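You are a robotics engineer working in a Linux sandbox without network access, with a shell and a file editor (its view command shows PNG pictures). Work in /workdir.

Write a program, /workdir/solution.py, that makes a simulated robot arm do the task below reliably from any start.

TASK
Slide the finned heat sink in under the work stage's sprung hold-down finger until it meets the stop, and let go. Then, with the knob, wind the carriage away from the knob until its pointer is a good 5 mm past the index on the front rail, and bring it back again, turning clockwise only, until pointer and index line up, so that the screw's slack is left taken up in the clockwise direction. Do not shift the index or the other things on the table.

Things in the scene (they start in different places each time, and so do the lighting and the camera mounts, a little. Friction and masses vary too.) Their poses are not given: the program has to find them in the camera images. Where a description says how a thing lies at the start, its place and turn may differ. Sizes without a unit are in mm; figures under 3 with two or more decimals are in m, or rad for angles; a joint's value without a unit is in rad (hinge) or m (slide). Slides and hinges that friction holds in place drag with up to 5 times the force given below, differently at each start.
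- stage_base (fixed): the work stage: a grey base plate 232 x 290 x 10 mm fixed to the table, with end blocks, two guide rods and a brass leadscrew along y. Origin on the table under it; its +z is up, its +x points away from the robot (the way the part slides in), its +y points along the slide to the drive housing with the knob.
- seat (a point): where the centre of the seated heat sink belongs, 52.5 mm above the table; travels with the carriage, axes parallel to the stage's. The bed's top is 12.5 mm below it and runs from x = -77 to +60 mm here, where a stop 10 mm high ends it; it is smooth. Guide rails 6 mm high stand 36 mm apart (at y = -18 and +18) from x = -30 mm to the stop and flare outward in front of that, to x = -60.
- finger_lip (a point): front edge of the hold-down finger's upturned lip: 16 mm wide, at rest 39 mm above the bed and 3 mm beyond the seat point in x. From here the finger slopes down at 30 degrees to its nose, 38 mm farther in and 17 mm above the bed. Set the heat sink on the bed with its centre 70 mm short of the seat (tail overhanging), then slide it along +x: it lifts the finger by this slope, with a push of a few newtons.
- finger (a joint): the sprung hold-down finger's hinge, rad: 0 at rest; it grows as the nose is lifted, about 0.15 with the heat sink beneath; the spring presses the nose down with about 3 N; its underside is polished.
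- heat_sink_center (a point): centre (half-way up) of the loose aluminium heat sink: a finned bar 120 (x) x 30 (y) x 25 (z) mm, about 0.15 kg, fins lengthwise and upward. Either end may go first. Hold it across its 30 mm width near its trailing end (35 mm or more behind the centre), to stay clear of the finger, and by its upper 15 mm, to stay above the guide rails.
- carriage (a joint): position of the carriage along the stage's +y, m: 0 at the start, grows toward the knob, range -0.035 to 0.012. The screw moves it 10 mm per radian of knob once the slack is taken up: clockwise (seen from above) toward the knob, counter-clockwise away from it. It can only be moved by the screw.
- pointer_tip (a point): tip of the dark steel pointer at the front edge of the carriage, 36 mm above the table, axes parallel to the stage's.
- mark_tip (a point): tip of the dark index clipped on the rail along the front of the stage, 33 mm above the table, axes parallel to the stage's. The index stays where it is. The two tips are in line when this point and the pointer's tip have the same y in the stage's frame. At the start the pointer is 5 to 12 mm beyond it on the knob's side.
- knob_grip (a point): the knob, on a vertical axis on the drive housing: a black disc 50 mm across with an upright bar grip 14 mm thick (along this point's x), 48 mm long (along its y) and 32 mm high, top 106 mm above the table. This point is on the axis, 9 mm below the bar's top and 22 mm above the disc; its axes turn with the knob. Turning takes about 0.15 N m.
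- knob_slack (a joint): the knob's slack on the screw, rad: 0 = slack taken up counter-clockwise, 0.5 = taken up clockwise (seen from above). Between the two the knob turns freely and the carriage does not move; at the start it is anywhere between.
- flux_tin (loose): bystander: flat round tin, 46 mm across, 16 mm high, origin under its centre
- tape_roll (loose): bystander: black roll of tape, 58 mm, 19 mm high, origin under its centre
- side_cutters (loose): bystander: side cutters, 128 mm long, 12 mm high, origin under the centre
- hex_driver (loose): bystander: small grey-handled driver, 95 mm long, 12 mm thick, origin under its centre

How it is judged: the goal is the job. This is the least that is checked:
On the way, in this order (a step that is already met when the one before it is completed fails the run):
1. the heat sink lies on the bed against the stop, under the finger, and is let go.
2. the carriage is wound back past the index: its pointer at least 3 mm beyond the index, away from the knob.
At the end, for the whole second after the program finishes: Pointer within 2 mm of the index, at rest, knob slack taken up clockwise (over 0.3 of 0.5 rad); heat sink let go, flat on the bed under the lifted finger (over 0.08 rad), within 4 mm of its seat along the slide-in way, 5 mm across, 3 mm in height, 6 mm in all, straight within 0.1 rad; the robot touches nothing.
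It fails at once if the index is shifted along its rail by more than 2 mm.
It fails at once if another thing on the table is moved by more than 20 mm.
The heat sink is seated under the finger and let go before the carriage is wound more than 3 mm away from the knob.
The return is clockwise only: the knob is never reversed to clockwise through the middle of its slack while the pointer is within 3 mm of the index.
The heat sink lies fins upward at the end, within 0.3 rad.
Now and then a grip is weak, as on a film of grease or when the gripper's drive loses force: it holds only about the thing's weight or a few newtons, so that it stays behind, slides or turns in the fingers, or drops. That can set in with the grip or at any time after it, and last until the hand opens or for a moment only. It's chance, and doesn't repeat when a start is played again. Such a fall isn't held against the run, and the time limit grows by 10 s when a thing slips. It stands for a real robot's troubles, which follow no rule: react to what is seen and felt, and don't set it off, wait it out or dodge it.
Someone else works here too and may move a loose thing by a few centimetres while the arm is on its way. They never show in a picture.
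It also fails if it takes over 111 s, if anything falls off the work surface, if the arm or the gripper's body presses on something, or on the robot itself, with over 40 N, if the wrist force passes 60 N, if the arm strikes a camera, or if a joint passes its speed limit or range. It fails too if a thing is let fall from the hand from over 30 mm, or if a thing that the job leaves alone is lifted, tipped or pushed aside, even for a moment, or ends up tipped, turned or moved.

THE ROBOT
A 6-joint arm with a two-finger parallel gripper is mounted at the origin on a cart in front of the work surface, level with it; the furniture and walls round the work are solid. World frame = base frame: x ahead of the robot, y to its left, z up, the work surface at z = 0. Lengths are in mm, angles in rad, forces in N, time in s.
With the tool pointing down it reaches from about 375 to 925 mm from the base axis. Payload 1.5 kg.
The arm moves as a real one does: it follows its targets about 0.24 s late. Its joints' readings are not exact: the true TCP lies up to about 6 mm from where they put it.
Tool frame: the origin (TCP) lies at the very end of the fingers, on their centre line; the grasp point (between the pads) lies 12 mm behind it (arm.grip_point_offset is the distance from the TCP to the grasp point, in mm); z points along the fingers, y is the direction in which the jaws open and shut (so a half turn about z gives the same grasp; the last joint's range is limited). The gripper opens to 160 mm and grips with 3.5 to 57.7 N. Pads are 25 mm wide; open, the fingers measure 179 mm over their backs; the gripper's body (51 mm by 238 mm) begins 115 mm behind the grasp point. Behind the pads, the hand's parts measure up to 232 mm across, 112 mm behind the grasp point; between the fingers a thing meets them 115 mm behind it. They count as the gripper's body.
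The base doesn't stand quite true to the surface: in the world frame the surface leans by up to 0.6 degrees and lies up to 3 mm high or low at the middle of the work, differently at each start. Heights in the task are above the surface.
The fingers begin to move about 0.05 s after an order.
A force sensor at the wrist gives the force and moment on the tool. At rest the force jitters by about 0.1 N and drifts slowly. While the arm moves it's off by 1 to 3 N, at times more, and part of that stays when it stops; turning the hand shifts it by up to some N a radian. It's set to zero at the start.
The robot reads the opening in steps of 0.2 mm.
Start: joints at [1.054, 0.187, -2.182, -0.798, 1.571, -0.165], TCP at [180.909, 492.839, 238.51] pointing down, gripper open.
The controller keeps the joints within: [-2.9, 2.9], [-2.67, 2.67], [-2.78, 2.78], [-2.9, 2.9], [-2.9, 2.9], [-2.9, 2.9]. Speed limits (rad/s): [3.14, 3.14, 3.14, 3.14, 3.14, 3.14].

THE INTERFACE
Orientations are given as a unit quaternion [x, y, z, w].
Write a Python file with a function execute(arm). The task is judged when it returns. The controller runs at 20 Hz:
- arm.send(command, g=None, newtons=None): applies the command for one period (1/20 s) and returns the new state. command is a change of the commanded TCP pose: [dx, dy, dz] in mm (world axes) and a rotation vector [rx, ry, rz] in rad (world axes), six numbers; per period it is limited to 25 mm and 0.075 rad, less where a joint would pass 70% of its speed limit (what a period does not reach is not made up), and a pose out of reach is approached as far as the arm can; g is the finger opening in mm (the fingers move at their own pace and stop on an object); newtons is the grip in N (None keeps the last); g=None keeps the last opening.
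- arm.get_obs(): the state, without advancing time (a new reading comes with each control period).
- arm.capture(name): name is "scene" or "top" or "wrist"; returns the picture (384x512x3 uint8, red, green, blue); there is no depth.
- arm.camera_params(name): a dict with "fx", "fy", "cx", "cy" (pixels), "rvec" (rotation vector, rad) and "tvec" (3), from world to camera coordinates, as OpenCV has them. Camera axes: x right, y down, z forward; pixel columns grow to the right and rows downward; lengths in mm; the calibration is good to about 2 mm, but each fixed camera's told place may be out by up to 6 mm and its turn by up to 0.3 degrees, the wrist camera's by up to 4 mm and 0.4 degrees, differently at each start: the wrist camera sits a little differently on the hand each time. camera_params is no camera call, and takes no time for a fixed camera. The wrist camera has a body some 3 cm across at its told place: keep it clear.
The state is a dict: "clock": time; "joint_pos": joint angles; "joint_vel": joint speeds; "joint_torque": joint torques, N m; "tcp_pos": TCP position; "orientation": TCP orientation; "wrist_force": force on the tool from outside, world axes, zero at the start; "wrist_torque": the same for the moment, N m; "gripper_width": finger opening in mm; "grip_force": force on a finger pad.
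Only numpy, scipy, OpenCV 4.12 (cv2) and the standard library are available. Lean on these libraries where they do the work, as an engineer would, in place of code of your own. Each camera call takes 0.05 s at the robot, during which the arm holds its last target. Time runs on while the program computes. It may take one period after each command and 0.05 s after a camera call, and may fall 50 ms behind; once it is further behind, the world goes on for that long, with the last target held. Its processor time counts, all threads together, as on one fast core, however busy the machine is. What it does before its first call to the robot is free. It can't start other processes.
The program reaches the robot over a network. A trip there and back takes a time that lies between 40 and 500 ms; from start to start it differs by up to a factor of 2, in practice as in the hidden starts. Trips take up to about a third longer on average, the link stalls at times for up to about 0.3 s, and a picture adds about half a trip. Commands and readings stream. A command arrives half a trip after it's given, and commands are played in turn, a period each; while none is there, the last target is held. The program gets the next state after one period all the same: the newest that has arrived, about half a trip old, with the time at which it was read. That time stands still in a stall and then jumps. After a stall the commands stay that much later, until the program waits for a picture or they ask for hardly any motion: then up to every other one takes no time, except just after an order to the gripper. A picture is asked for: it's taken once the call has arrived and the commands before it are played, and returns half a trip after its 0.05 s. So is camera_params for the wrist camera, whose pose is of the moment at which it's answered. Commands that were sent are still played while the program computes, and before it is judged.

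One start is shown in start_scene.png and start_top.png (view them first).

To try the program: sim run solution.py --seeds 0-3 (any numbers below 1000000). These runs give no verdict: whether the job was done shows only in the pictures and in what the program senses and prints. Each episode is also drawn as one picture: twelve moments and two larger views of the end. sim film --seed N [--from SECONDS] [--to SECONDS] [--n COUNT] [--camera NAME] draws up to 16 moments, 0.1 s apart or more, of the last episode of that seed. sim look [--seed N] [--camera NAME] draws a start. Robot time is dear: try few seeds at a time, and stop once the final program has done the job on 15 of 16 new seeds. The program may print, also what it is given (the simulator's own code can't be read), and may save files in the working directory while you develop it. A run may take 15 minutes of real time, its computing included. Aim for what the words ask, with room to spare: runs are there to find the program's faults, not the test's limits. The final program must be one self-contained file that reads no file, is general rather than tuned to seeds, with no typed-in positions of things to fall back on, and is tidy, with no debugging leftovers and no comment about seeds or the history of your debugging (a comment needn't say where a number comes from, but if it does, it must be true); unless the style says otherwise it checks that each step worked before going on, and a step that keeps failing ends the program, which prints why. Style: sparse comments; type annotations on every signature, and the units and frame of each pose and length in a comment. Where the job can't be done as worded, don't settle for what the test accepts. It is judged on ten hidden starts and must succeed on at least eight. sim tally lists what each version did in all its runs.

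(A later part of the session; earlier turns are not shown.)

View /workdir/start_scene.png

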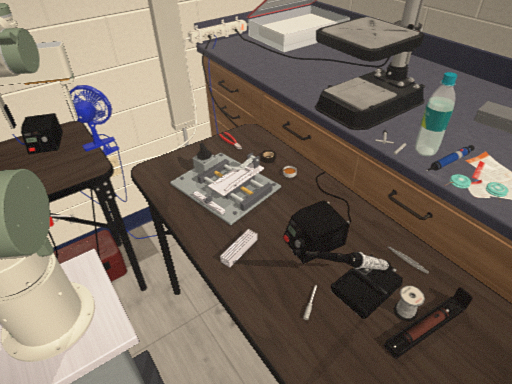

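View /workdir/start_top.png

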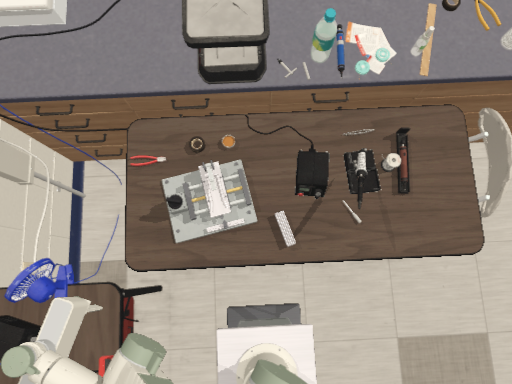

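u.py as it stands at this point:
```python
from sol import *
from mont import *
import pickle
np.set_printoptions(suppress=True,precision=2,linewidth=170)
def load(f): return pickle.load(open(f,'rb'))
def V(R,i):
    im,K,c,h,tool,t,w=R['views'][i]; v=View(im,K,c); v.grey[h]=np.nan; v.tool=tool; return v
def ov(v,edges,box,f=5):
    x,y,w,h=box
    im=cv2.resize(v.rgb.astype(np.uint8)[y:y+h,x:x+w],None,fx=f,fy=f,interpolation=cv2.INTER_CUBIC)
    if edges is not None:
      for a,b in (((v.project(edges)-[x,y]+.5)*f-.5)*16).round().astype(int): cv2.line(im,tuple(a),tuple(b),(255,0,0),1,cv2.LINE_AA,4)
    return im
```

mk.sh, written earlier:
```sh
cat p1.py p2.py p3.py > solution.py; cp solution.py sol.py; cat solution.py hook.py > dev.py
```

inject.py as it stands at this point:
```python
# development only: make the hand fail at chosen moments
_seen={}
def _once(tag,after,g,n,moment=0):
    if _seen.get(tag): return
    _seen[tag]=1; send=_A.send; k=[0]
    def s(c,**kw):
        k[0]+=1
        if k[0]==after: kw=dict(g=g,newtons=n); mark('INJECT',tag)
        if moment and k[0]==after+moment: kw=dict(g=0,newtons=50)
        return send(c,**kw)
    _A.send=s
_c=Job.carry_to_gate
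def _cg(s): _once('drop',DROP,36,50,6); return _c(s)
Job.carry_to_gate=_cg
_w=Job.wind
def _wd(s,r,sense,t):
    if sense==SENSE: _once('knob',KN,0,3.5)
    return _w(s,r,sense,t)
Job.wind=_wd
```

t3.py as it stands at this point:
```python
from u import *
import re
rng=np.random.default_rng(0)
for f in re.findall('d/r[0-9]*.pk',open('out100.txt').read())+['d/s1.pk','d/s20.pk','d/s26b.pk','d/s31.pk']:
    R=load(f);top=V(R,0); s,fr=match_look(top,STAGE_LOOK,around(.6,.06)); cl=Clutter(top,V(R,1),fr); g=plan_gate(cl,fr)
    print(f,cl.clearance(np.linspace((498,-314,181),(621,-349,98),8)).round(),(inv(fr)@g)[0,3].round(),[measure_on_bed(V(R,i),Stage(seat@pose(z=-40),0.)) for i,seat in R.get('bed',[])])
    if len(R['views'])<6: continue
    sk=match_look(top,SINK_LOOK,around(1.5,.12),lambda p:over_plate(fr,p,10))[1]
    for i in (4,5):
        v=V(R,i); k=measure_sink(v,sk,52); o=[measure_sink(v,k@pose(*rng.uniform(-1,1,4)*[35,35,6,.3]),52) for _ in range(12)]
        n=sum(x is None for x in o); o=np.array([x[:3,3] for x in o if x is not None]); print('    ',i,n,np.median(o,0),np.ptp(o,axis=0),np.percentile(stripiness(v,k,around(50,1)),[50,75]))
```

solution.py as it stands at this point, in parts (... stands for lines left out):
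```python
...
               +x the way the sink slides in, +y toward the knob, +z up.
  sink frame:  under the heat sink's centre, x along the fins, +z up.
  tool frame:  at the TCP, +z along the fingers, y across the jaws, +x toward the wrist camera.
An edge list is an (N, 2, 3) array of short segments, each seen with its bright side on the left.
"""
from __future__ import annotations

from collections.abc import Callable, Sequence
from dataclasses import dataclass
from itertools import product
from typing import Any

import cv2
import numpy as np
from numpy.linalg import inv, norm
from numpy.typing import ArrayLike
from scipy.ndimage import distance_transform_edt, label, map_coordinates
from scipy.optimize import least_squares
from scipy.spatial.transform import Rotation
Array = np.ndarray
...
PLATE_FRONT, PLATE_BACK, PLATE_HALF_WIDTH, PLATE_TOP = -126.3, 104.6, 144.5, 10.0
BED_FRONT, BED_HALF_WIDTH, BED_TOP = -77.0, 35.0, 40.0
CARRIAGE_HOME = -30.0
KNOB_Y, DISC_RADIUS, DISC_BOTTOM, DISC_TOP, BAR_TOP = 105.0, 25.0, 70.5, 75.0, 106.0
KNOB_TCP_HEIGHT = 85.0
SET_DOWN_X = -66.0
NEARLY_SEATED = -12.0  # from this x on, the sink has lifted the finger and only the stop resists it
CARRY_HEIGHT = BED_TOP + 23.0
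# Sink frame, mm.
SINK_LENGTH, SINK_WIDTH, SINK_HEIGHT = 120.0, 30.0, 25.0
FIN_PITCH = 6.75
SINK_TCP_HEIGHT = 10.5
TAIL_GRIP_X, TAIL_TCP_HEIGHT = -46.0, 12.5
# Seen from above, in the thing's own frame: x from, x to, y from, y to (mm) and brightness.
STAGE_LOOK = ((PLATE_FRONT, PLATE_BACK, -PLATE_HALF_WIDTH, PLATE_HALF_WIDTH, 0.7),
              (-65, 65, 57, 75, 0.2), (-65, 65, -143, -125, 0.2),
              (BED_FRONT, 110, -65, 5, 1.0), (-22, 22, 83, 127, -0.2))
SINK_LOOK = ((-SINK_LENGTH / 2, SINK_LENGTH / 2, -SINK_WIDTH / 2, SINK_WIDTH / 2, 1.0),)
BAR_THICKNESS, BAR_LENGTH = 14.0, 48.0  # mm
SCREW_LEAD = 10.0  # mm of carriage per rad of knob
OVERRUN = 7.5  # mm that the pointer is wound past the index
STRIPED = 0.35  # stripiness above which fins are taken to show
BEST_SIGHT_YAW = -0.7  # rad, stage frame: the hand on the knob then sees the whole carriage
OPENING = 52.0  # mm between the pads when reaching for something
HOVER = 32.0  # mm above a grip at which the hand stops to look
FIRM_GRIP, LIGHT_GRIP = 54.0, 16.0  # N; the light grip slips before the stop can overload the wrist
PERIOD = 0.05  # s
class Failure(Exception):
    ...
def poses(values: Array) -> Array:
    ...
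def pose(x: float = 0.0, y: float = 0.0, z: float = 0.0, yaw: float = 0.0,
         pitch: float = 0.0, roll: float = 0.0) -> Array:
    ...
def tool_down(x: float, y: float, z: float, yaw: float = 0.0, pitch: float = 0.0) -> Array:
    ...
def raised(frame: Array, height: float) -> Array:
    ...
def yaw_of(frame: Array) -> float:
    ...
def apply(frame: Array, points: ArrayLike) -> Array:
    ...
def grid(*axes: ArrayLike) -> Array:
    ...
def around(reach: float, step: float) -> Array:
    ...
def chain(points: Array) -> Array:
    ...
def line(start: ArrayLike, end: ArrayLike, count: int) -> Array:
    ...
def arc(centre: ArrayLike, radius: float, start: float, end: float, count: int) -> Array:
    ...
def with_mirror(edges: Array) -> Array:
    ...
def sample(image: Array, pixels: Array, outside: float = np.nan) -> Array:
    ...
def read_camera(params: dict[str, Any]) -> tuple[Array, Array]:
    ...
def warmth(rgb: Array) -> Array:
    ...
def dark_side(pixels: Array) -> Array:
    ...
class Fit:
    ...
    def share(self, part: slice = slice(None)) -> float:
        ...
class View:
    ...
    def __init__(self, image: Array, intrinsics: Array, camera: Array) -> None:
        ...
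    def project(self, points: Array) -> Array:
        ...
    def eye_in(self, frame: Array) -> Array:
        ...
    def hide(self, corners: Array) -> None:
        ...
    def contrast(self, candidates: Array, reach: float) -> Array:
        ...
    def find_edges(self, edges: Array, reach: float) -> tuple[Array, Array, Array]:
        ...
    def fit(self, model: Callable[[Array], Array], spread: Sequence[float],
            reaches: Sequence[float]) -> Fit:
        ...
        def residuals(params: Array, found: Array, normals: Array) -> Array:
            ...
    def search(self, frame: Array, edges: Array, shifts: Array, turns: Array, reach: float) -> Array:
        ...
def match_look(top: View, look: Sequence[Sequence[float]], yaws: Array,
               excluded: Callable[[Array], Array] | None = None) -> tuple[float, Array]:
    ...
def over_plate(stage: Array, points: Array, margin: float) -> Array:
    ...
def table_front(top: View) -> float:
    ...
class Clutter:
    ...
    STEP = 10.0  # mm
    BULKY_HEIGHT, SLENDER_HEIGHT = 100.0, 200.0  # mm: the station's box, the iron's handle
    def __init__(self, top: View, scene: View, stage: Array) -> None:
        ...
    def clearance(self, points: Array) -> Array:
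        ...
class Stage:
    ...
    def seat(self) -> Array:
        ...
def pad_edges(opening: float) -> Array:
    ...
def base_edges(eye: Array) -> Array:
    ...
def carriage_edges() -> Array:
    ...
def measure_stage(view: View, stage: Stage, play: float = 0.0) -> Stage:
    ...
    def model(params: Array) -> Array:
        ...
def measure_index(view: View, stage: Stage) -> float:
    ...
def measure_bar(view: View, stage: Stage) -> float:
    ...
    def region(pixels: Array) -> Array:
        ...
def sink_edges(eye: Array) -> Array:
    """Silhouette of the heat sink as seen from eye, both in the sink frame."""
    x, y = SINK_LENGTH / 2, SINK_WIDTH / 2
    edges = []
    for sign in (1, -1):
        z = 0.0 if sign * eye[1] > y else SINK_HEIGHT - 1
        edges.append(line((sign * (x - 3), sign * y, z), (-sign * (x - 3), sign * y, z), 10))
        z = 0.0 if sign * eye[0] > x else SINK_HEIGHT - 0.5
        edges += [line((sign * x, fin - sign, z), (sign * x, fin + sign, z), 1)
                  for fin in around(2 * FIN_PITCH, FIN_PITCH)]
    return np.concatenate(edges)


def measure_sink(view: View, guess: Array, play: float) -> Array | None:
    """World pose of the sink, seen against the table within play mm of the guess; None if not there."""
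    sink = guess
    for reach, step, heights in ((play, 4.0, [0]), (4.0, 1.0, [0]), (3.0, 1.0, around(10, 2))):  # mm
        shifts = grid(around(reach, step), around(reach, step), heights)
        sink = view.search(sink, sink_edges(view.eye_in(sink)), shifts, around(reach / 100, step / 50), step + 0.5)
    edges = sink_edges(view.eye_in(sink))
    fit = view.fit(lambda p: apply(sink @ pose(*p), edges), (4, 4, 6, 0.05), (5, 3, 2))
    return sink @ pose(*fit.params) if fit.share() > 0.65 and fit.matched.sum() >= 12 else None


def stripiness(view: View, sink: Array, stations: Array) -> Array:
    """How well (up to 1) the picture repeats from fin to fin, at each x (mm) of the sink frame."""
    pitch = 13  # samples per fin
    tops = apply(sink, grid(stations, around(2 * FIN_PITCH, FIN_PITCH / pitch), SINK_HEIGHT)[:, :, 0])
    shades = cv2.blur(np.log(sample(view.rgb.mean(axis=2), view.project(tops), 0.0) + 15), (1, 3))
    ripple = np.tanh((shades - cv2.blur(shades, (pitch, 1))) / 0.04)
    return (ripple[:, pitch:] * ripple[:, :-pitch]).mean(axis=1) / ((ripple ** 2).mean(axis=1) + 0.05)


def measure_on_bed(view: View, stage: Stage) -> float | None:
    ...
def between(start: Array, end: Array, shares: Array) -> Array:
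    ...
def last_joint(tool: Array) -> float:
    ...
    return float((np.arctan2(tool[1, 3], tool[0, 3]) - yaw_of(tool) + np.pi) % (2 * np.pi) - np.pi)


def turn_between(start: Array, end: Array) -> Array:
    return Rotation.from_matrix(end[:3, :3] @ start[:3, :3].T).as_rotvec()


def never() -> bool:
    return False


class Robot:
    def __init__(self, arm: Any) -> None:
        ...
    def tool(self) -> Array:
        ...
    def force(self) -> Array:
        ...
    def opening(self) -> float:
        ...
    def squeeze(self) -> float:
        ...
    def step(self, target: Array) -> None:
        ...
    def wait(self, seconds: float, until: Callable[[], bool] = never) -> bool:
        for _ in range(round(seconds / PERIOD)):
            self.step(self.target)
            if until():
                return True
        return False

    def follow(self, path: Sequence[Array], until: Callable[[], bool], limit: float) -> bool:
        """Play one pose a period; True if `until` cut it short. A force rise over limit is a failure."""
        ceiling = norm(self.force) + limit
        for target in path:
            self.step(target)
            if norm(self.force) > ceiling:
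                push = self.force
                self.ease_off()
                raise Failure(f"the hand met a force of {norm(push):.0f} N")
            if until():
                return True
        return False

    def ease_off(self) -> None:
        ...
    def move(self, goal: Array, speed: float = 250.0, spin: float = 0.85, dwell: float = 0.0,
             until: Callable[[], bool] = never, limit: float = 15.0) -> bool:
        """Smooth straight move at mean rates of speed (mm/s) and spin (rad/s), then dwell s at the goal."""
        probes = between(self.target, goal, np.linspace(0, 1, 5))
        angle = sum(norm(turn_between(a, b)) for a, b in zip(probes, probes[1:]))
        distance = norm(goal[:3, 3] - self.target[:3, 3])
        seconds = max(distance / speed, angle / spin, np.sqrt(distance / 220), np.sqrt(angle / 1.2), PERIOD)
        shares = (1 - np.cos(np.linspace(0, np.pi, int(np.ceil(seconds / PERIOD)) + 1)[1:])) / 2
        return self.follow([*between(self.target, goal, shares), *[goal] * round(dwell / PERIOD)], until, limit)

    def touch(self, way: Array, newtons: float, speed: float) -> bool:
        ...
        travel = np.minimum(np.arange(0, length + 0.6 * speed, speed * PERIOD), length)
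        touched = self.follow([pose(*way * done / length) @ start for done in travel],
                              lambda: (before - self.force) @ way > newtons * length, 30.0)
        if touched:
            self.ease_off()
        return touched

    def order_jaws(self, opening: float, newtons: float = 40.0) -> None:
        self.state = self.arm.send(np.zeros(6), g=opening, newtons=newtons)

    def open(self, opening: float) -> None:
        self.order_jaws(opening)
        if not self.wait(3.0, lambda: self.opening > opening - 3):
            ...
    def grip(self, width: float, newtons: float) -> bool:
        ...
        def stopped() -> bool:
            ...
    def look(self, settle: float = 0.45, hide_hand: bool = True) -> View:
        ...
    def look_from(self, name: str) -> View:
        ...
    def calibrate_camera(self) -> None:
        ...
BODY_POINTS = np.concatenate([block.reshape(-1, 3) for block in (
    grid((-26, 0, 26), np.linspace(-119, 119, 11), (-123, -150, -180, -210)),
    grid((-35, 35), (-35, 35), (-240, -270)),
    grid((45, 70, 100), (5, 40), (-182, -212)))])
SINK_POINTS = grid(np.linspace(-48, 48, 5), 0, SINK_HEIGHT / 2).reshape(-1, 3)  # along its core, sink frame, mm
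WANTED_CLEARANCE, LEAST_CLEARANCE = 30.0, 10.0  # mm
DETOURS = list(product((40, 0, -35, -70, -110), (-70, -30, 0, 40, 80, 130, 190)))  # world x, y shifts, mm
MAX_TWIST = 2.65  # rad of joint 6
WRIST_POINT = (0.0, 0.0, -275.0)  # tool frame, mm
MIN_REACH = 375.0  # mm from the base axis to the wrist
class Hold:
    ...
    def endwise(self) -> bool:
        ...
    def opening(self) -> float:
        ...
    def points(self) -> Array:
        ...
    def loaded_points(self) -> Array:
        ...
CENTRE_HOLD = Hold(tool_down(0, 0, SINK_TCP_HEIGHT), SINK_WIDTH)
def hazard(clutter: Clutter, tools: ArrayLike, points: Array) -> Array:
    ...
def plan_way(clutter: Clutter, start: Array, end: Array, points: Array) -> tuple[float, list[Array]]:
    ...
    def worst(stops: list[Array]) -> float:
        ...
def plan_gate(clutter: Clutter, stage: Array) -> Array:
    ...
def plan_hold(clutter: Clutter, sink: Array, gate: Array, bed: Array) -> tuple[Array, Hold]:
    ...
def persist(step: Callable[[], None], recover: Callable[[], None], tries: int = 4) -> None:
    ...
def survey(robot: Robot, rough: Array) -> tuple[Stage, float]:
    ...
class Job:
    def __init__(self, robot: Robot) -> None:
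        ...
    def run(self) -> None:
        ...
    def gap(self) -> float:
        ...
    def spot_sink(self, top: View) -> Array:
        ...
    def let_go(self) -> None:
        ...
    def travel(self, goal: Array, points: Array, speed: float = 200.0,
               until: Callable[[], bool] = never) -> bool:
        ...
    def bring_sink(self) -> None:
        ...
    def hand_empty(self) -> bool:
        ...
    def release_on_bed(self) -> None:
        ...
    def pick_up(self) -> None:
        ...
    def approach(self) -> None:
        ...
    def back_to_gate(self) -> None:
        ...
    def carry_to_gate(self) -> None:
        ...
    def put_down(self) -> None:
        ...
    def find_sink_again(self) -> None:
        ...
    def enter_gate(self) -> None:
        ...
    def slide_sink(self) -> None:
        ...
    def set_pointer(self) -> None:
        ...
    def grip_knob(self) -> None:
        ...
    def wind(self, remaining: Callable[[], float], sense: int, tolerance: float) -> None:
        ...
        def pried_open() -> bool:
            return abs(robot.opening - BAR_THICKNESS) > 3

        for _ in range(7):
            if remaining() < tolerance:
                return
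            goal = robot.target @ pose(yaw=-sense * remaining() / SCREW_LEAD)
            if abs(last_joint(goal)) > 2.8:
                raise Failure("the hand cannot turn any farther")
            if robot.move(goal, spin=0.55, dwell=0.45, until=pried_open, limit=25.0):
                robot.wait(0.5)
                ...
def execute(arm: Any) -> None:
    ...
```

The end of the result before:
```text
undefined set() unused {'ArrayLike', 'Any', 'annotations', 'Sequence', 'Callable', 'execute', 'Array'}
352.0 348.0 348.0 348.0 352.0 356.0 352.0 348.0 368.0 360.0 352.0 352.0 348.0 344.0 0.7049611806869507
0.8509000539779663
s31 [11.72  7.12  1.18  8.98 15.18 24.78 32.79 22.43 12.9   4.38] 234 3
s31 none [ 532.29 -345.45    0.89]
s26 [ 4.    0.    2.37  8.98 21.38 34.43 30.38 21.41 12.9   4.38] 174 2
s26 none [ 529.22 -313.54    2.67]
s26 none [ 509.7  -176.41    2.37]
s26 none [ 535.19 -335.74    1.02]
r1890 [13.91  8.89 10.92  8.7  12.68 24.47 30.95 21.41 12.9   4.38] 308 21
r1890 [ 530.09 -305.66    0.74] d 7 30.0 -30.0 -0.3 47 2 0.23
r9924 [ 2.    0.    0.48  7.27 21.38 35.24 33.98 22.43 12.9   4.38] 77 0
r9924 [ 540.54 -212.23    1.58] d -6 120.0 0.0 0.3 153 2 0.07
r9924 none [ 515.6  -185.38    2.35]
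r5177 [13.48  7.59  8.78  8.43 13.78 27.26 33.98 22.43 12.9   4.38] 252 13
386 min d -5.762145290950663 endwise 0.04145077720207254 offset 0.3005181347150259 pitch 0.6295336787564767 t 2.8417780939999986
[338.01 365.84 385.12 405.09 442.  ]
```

```bash
cd /workdir; sed -i "s/DROP,36,50,6/DROP,30.4,3.5,4/" inject.py; (echo; echo "DROP,SENSE,KN=38,1,25") | cat dev.py - inject.py > inj1.py; (echo; echo "DROP,SENSE,KN=30,-1,42") | cat dev.py - inject.py > inj2.py
(sim run inj1.py --seeds 103; sim run inj2.py --seeds 108) > out.txt; grep -v "drawn\|printed" out.txt | cut -c1-200
```

```text
seed 103: ran (82.08 s, 1.18 s of it while the program computed)
  peaks (forces smoothed over 0.04 s; joint_speed as a share of its limit): {'wrist_N': 24.29, 'joint_speed': 0.48}; upsets: ['heat_sink was moved 18 mm at 7.2 s']
    5.6 #3 measure_stage [ 0.88  1.33 -3.33] -30.0 | F [-0.1  0.  -0. ] w 160.0
    5.6 #3 measure_stage [-0.03  0.11 -0.12] -30.19 | F [-0.1  0.  -0. ] w 160.0
    5.6 #3 measure_index -37.5 | F [-0.1  0.  -0. ] w 160.0
    5.6 #3 gate -136.0 iron [ 2.  0.  3. 21.] 229 | F [-0.1  0.  -0. ] w 160.0
    7.0 #3 plan_hold 30.0 0.0 -0.3 -0.24 30.61 | F [0.6 0.1 0.1] w 52.8
    11.1 #4 measure_sink [ 441.8  -339.83   -1.57] [  1.62 -15.9   -1.57] 0.4 | F [-0.  -0.1  0.1] w 52.0
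    11.1 #4 plan_hold 30.0 0.0 -0.15 -0.22 38.83 | F [-0.  -0.1  0.1] w 52.0
    12.7 #5 measure_sink [ 441.92 -339.64   -1.14] [0.08 0.21 0.43] 0.78 | F [-0.2 -0.  -0. ] w 52.0
    16.9 #5 INJECT drop | F [-0.6 -0.6 -1.3] w 29.8
    Trying again: the heat sink slipped out of the hand
    24.4 #6 plan_hold 30.0 0.0 -0.0 -0.6 44.2 | F [ 0.3  0.2 -0.4] w 52.0
    26.4 #7 measure_sink [ 486.37 -143.76   -1.78] [-1.49 -0.72 -1.78] 0.82 | F [-0.3 -0.  -0.2] w 52.0
    32.0 #8 measure_sink [ 477.62 -151.48   57.92] [-0.09  0.46 -1.42] 0.7 | F [ 0.2  0.  -1.1] w 29.8
    36.4 #8 touch True 9.61 | F [-1.   0.1  3.6] w 29.8
    39.0 #9 measure_stage [-0.45  0.29 -0.01] -29.84 | F [-0.1 -0.1 -0.2] w 52.0
    39.0 #9 measure_on_bed -63.0  | F [-0.1 -0.1 -0.2] w 52.0
    49.2 #9 touch True 5.54 | F [-8.1 -0.6 13.1] w 30.0
    52.0 #10 measure_stage [-0.24  0.04 -0.07] -29.85 | F [ 0.1  0.  -0.4] w 52.0
    52.0 #10 measure_on_bed 0.0  | F [ 0.1  0.  -0.4] w 52.0
    54.5 #11 measure_stage [ 2.79 -0.94  1.42] -30.28 | F [-0.2 -0.1 -0.3] w 104.1
    54.5 #11 measure_bar -1.78 | F [-0.2 -0.1 -0.3] w 104.1
    58.5 #12 measure_stage [-0.36 -0.04 -1.26] -30.23 | F [-0.3  0.1 -0.2] w 52.0
    60.9 #12 INJECT knob | F [-0.6  0.5  1.4] w 13.8
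    Trying again: the knob turned in the fingers
    65.1 #13 measure_stage [ 0.52 -0.43  1.1 ] -38.67 | F [-0.  -0.1 -0.2] w 104.1
    65.1 #13 measure_bar -0.71 | F [-0.  -0.1 -0.2] w 104.1
    67.8 #14 measure_stage [-1.03  0.45 -1.06] -38.69 | F [-0.  -0.2 -0.3] w 52.0
    71.3 #15 measure_stage [ 0.26 -0.31  1.  ] -45.08 | F [-0.  -0.3  1. ] w 13.8
    73.5 #16 measure_stage [-0.18  0.32 -0.59] -43.68 | F [0.2 0.2 0.7] w 13.8
    75.5 #17 measure_stage [ 0.1   0.11 -0.09] -38.57 | F [ 2.7  2.1 -2.6] w 13.8
    76.9 #18 measure_stage [ 0.24  0.06 -0.09] -37.52 | F [ 4.4  3.1 -3.8] w 13.8
    80.5 #19 measure_stage [-2.14  0.68 -0.34] -37.18 | F [-0.   0.1 -0.4] w 104.1
    80.5 #19 measure_index -37.19 | F [-0.   0.1 -0.4] w 104.1
    Done: heat sink seated, pointer +0.0 mm from the index
    d/r1890.pk
    weak [(17.3, 3.5), (61.3, 3.7)]
1 run
seed 108: ran (94.09 s, 6.68 s of it while the program computed)
  peaks (forces smoothed over 0.04 s; joint_speed as a share of its limit): {'wrist_N': 36.24, 'joint_speed': 0.59}; upsets: ['heat_sink was moved 27 mm at 6.2 s']
    4.3 #3 measure_stage [1.83 0.92 1.27] -30.0 | F [ 0.2 -0.2 -0.1] w 160.0
    4.3 #3 measure_stage [-0.02  0.11 -0.1 ] -30.18 | F [ 0.2 -0.2 -0.1] w 160.0
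    4.3 #3 measure_index -39.26 | F [ 0.2 -0.2 -0.1] w 160.0
    4.3 #3 gate -76.0 iron [ 0.  0.  9. 32.] 222 | F [ 0.2 -0.2 -0.1] w 160.0
    5.7 #3 plan_hold 30.0 45.0 0.3 1.2 24.93 | F [-0.3 -0.7 -0. ] w 52.3
    9.3 #4 measure_sink [ 408.   -320.67    1.08] [-28.79   5.98   1.08] 0.86 | F [ 0.1 -0.  -0.2] w 52.0
    9.3 #4 plan_hold 30.0 -30.0 -0.0 1.23 25.56 | F [ 0.1 -0.  -0.2] w 52.0
    16.9 #5 measure_sink [ 407.71 -313.66   -4.21] [ 6.52  2.58 -5.29] 0.88 | F [-0.1 -0.1  0.1] w 52.0
    16.9 #5 plan_hold 30.0 -30.0 -0.0 1.23 22.48 | F [-0.1 -0.1  0.1] w 52.0
    19.7 #6 measure_sink [ 406.39 -319.3     0.12] [-5.76 -0.62  4.33] 0.86 | F [ 0.  -0.2 -0.2] w 52.0
    19.7 #6 plan_hold 30.0 -30.0 -0.0 1.23 27.61 | F [ 0.  -0.2 -0.2] w 52.0
    21.9 #7 measure_sink [ 406.43 -319.58    0.61] [-0.25 -0.12  0.5 ] 0.87 | F [ 0.  -0.1 -0.2] w 52.0
    25.7 #7 INJECT drop | F [ 0.6 -0.5 -1.8] w 29.8
    Trying again: the heat sink slipped out of the hand
    33.4 #8 plan_hold 30.0 0.0 -0.15 0.96 43.41 | F [-0.2 -0.5  0.1] w 52.0
    37.8 #9 measure_sink [ 378.44 -310.89   -4.66] [ 0.02  1.91 -4.66] 0.86 | F [-0.1 -0.  -0. ] w 52.0
    38.8 #10 measure_sink [ 378.52 -310.98   -2.2 ] [-0.03 -0.11  2.47] 0.88 | F [-0.  -0.2 -0.2] w 52.0
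    45.1 #11 measure_sink [430.05 -51.15  64.44] [ 0.88 -0.19  1.94] 0.72 | F [ 0.2 -0.3 -1.9] w 29.8
    49.7 #11 touch True 12.18 | F [-1.6 -0.2  5.6] w 29.8
    52.0 #12 measure_stage [-0.29  0.27  0.23] -29.73 | F [ 0.  -0.2 -0. ] w 52.0
    52.0 #12 measure_on_bed -63.0  | F [ 0.  -0.2 -0. ] w 52.0
    61.9 #12 touch True 7.27 | F [-11.1  -0.3  19.9] w 30.0
    64.4 #13 measure_stage [-0.45 -0.01 -0.18] -29.77 | F [ 0.1 -0.1 -0.1] w 52.0
    64.4 #13 measure_on_bed 0.0  | F [ 0.1 -0.1 -0.1] w 52.0
    66.7 #14 measure_stage [ 3.24 -0.8   1.47] -30.01 | F [-0.2 -0.  -0.1] w 104.1
    66.7 #14 measure_bar -1.88 | F [-0.2 -0.  -0.1] w 104.1
    70.6 #15 measure_stage [-0.76 -0.3  -1.06] -30.26 | F [-0.3 -0.3 -0.1] w 52.0
    75.7 #16 measure_stage [-0.31 -0.13  0.58] -43.39 | F [-21.4  -5.6  26.6] w 13.8
    77.3 #17 measure_stage [ 0.07 -0.01  0.06] -46.97 | F [-22.   -6.1  28. ] w 13.8
    79.4 #18 measure_stage [-0.3   0.16 -0.32] -45.29 | F [-16.5  -5.1  17.9] w 13.8
    79.7 #18 INJECT knob | F [-16.5  -5.1  17.9] w 13.8
    Trying again: the knob turned in the fingers
    84.0 #19 measure_stage [ 0.72 -0.26  0.59] -40.53 | F [-0.  -0.5 -0.1] w 104.1
    84.0 #19 measure_bar -1.1 | F [-0.  -0.5 -0.1] w 104.1
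    87.0 #20 measure_stage [-0.49  0.24 -0.96] -40.67 | F [ 0.  -0.3 -0.2] w 52.0
    89.4 #21 measure_stage [0.01 0.11 0.1 ] -38.79 | F [-14.3  -5.1  16.2] w 14.0
    92.6 #22 measure_stage [-1.81  0.66 -0.44] -38.54 | F [-0.1 -0.2 -0.1] w 104.1
    92.6 #22 measure_index -38.97 | F [-0.1 -0.2 -0.1] w 104.1
    Done: heat sink seated, pointer +0.4 mm from the index
    d/r682.pk
    weak [(25.9, 3.2), (79.9, 4.9)]
1 run
```

```bash
cd /workdir; cp d/r682.pk d/j108.pk; python3 -c "
from u import *
R=load('d/j108.pk'); ims=[]
for i,g in ((5,pose(408,-320.67,1.08,1.23)),(6,pose(407.7,-313.7,-4.2,1.23)),(9,pose(378.4,-310.9,0,.96)),(10,pose(378.4,-310.9,-4.66,.96))):
    v=V(R,i); k=measure_sink(v,g,52); print(k[:3,3],yaw_of(k)); ims.append(ov(v,apply(k,sink_edges(v.eye_in(k))),(170,70,110,270),4))
    t=R['views'][i][5]; print([(round(s['clock'],2),s['tcp_pos'].round(1),abs(s['joint_vel']).max().round(3)) for s in R['log'] if t-.7<s['clock']<t+.3][::2],t,v.tool[:3,3])
mont(ims,4)"
```

View /workdir/m.png

```text
[ 406.29 -319.42   -0.07] 1.2311312332334594
[(16.2, array([ 399.8, -349. ,   63.7]), np.float64(0.278)), (16.29, array([ 399.4, -348.6,   55.1]), np.float64(0.26)), (16.38, array([ 399.1, -348.2,   48.6]), np.float64(0.158)), (16.5, array([ 399.6, -348.7,   45.3]), np.float64(0.077))] 16.8667 [ 400.28 -349.32   43.93]
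[ 406.39 -319.3     0.11] 1.2322154110905632
[(19.05, array([ 400.3, -349.3,   43.5]), np.float64(0.035)), (19.13, array([ 400.8, -349.1,   43.2]), np.float64(0.093)), (19.24, array([ 400.2, -345.5,   40.4]), np.float64(0.07)), (19.35, array([ 399.7, -343.3,   38.7]), np.float64(0.05))] 19.725 [ 399.94 -342.35   38.26]
[ 378.44 -310.89   -4.66] 0.9685684519679072
[(37.08, array([ 382.7, -310.8,   72.1]), np.float64(0.152)), (37.2, array([ 382.5, -311.7,   63.4]), np.float64(0.312)), (37.3, array([ 381.7, -311.2,   53.8]), np.float64(0.277)), (37.4, array([ 381.3, -311. ,   47.5]), np.float64(0.146)), (37.92, array([ 382.2, -312.4,   43.9]), np.float64(0.005)), (38.03, array([ 382.2, -312.3,   43.7]), np.float64(0.003))] 37.775 [ 382.31 -312.37   44.26]
[ 378.52 -310.98   -2.22] 0.969005746355138
[(38.17, array([ 382.2, -312.4,   43.6]), np.float64(0.027)), (38.27, array([ 382.3, -312.7,   42.7]), np.float64(0.061)), (38.38, array([ 381.3, -311.8,   40.5]), np.float64(0.043)), (38.47, array([ 380.8, -311.4,   39.5]), np.float64(0.027)), (38.98, array([ 380.6, -311.1,   38.9]), np.float64(0.001)), (39.07, array([ 380.6, -311.1,   38.9]), np.float64(0.001))] 38.825 [ 380.65 -311.2    39.02]
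```

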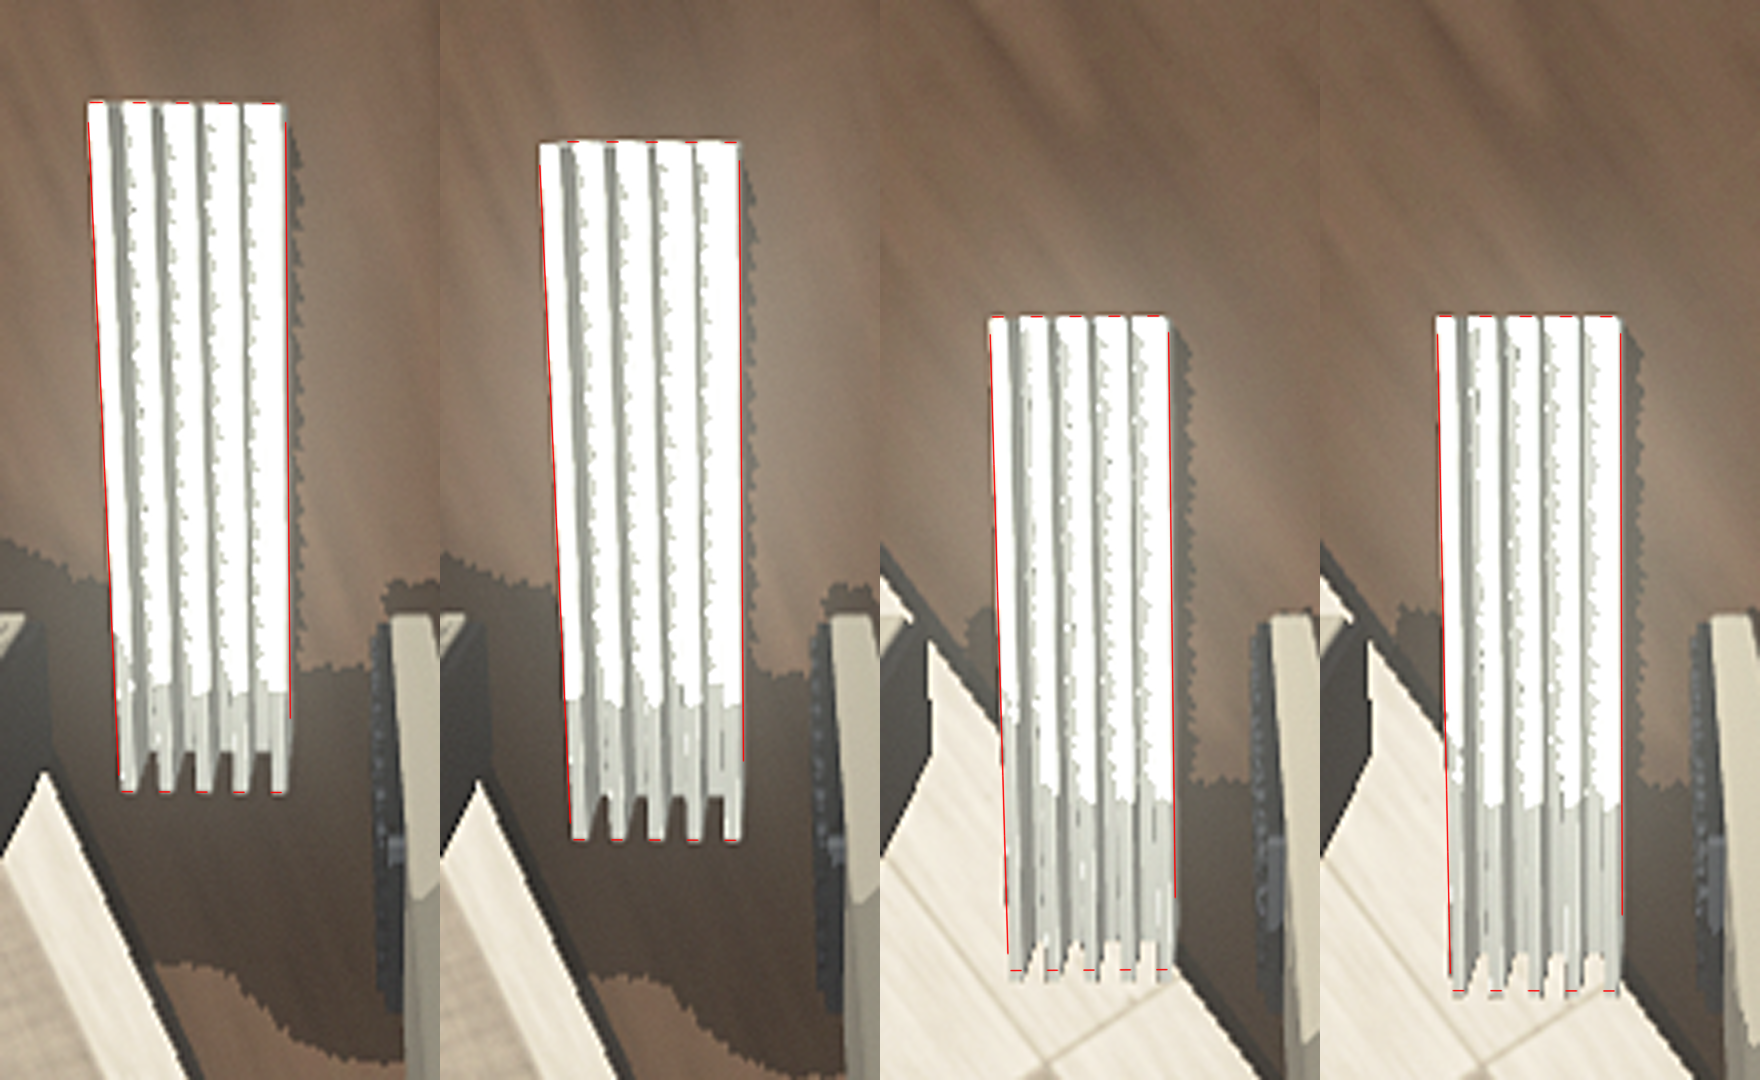

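```bash
cd /workdir; python3 - <<'E'
s=open('p1.py').read()
a=s.index("    sink = guess\n"); b=s.index("def stripiness")
s=s[:a]+'''    sink = guess
    for shifts, turns, reach in ((grid(around(play, 4), around(play, 4), 0), around(play / 100, 0.08), 4.5),
                                 (grid(around(4, 2), around(4, 1), 0), around(0.06, 0.02), 2.0),
                                 (grid(around(8, 1), around(3, 1), around(10, 2)), around(0.02, 0.02), 1.5)):
        sink = view.search(sink, sink_edges(view.eye_in(sink)), shifts, turns, reach)
    edges = sink_edges(view.eye_in(sink))
    fit = view.fit(lambda p: apply(sink @ pose(*p), edges), (4, 4, 6, 0.05), (3, 2))
    if fit.matched.reshape(2, -1)[:, -FIN_COUNT:].sum(axis=1).min() < 2:
        # Its height shows only in its apparent length, so with an end unseen the guess stands.
        sink = raised(sink, guess[2, 3] - sink[2, 3])
        fit = view.fit(lambda p: apply(sink @ pose(*p), edges), (4, 4, 0.01, 0.05), (6, 3, 2))
    return sink @ pose(*fit.params) if fit.share() > 0.55 and fit.matched.sum() >= 12 else None


'''+s[b:]
s=s.replace("FIN_PITCH = 6.75","FIN_COUNT, FIN_PITCH = 5, 6.75").replace("for fin in around(2 * FIN_PITCH, FIN_PITCH)]","for fin in around(FIN_COUNT // 2 * FIN_PITCH, FIN_PITCH)]")
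open('p1.py','w').write(s)
s=open('p2.py').read()
s=s.replace("def never()",'''def ramp(seconds: float) -> Array:
    """Shares of a smooth move, one for each period, the last being 1."""
    return (1 - np.cos(np.linspace(0, np.pi, int(seconds / PERIOD) + 2)[1:])) / 2


def never()''')
a=s.index("        seconds = max(distance"); b=s.index("        return self.follow([*between")
s=s[:a]+"        shares = ramp(max(distance / speed, angle / spin, np.sqrt(distance / 220), np.sqrt(angle / 1.2)))\n"+s[b:]
s=s.replace("path: Sequence[Array]","path: Iterable[Array]")
s=s.replace("    def order_jaws",'''    def twist(self, angle: float, until: Callable[[], bool]) -> bool:
        """Turn about the fingers' axis, counter-clockwise from above, giving way to any force over 4 N."""
        def path() -> Iterable[Array]:
            turns = angle * np.diff(ramp(max(abs(angle) / 0.55, 0.4)), prepend=0.0)
            for turn in np.r_[turns, np.zeros(9)]:
                give = 0.04 * PERIOD * self.force * (1 - 4 / max(norm(self.force), 4))  # world, mm
                yield pose(*give) @ self.target @ pose(yaw=-turn)

        return self.follow(path(), until, 30.0)

    def order_jaws''')
open('p2.py','w').write(s)
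s=open('p1.py').read().replace("import Callable, Sequence","import Callable, Iterable, Sequence"); open('p1.py','w').write(s)
s=open('p3.py').read()
a=s.index("            goal = robot.target @ pose(yaw=-sense"); b=s.index("                robot.wait(0.5)")
s=s[:a]+'''            angle = sense * remaining() / SCREW_LEAD
            if abs(last_joint(robot.target) - angle) > MAX_TWIST:
                raise Failure("the hand cannot turn any farther")
            if robot.twist(angle, pried_open):
'''+s[b:]
open('p3.py','w').write(s)
s=open('t3.py').read().replace("'d/s31.pk']","'d/s31.pk','d/j108.pk']").replace("for i in (4,5):","for i in (4,5):\n        if f=='d/r1890.pk' and 0: continue"); open('t3.py','w').write(s)
E
sh mk.sh; OMP_NUM_THREADS=1 python3 t3.py | grep -v ^d; python3 -c "
from u import *
import re
for f in re.findall('d/r[0-9]*.pk',open('out100.txt').read()):
    if '1890' in f: continue
    t=open('out100.txt').read(); t=t[:t.index(f)]; p=np.array(re.findall(r'#6 measure_sink \[(.*?)\]',t)[-1].split(),float)
    R=load(f); v=V(R,6); g=pose(*p,yaw_of(v.tool))
    print([None if (k:=measure_sink(v,g@pose(z=z),8)) is None else (inv(g)@k)[:3,3] for z in (0,2,5,-3)])
"; awk 'length>120' solution.py; wc -l solution.py
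```

```text
undefined set() unused {'Any', 'Array', 'annotations', 'Sequence', 'execute', 'ArrayLike', 'Callable', 'Iterable'}
     4 0 [ 494.21 -203.63    2.02] [0.01 0.01 0.03] [0.79 0.81]
     5 0 [ 494.28 -202.73    2.6 ] [0.   0.01 0.03] [0.76 0.8 ]
     4 0 [478.08 -71.93  -2.  ] [0.01 0.02 0.03] [0.67 0.71]
     5 0 [478.17 -71.38  -2.24] [0.   0.02 0.04] [0.81 0.83]
     4 0 [ 467.86 -121.04   -0.74] [0.01 0.01 0.03] [0.21 0.41]
     5 0 [ 467.11 -119.52   -0.95] [0.02 0.03 0.07] [0.82 0.93]
     4 0 [ 441.8  -339.83   -1.57] [0.   0.   0.01] [0.38 0.48]
     5 0 [ 441.93 -339.64   -1.15] [0.01 0.   0.02] [0.79 0.84]
     4 0 [ 528.47 -226.82    1.48] [0.01 0.11 0.1 ] [0.08 0.16]
     5 0 [ 527.49 -228.02    0.35] [0.   0.01 0.03] [0.75 0.77]
     4 0 [ 521.98 -201.85    4.66] [1.46 3.09 7.98] [0.77 0.8 ]
     5 0 [ 522.45 -201.54    5.12] [0.   0.   0.01] [0.83 0.84]
     4 0 [ 481.09 -221.81   -0.35] [0.01 0.01 0.02] [0.87 0.89]
     5 0 [ 481.54 -221.54   -0.48] [0.01 0.02 0.03] [0.83 0.88]
     4 0 [ 456.77 -352.13    5.27] [0.01 0.   0.02] [0.83 0.86]
     5 0 [ 456.78 -352.01    5.26] [0.01 0.   0.02] [0.87 0.89]
     4 0 [ 489.73 -131.3     2.29] [0.01 0.   0.01] [0.72 0.76]
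     5 0 [ 489.71 -131.17    2.9 ] [0.01 0.   0.03] [0.77 0.86]
     4 0 [ 415.07 -309.49    3.47] [0.01 0.01 0.02] [0.5  0.56]
     5 0 [ 414.16 -308.02    2.5 ] [0.02 0.02 0.04] [0.78 0.82]
     4 0 [ 455.48 -323.33    0.97] [0.01 0.01 0.02] [0.75 0.8 ]
     5 0 [ 455.66 -323.42    1.99] [0.   0.   0.02] [0.81 0.82]
     4 0 [ 501.24 -315.85    0.79] [0.   0.02 0.03] [0.72 0.78]
     5 1 [ 501.1  -314.91    1.15] [ 7.24 13.56  1.15] [0.73 0.76]
     4 1 [ 408.02 -320.63    1.12] [0.08 0.09 0.11] [0.87 0.88]
     5 0 [ 406.29 -319.43   -0.09] [0.01 0.01 0.03] [0.88 0.9 ]
[array([0.11, 0.01, 0.24]), array([0.11, 0.01, 0.24]), array([0.11, 0.01, 0.24]), array([0.11, 0.01, 0.24])]
[array([-0.14,  0.05, -0.51]), array([-0.14,  0.05, -0.51]), array([-0.14,  0.05, -0.51]), array([-0.14,  0.05, -0.51])]
[array([-0.01, -0.03, -0.01]), array([-0.01, -0.03, -0.01]), array([-0.01, -0.03, -0.02]), array([-0.01, -0.03, -0.02])]
[array([ 0.01, -0.1 ,  0.14]), array([ 0.01, -0.1 ,  0.14]), array([ 0.01, -0.1 ,  0.14]), array([ 0.01, -0.1 ,  0.14])]
[array([0.04, 0.02, 0.09]), array([0.04, 0.02, 0.09]), array([0.04, 0.02, 0.08]), array([0.04, 0.02, 0.08])]
[array([-0.08, -0.05, -0.28]), array([-0.08, -0.05, -0.28]), array([-0.08, -0.05, -0.28]), array([-0.08, -0.05, -0.28])]
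[array([-0.02,  0.  , -0.06]), array([-0.02,  0.  , -0.06]), array([-0.01,  0.01, -0.05]), array([-0.02,  0.  , -0.06])]
    usable = (hazard(clutter, vias, points) < min(least, good_enough + 100)) & ~over_plate(clutter.stage, vias[:, :3, 3], 40.0)
1003 solution.py
```

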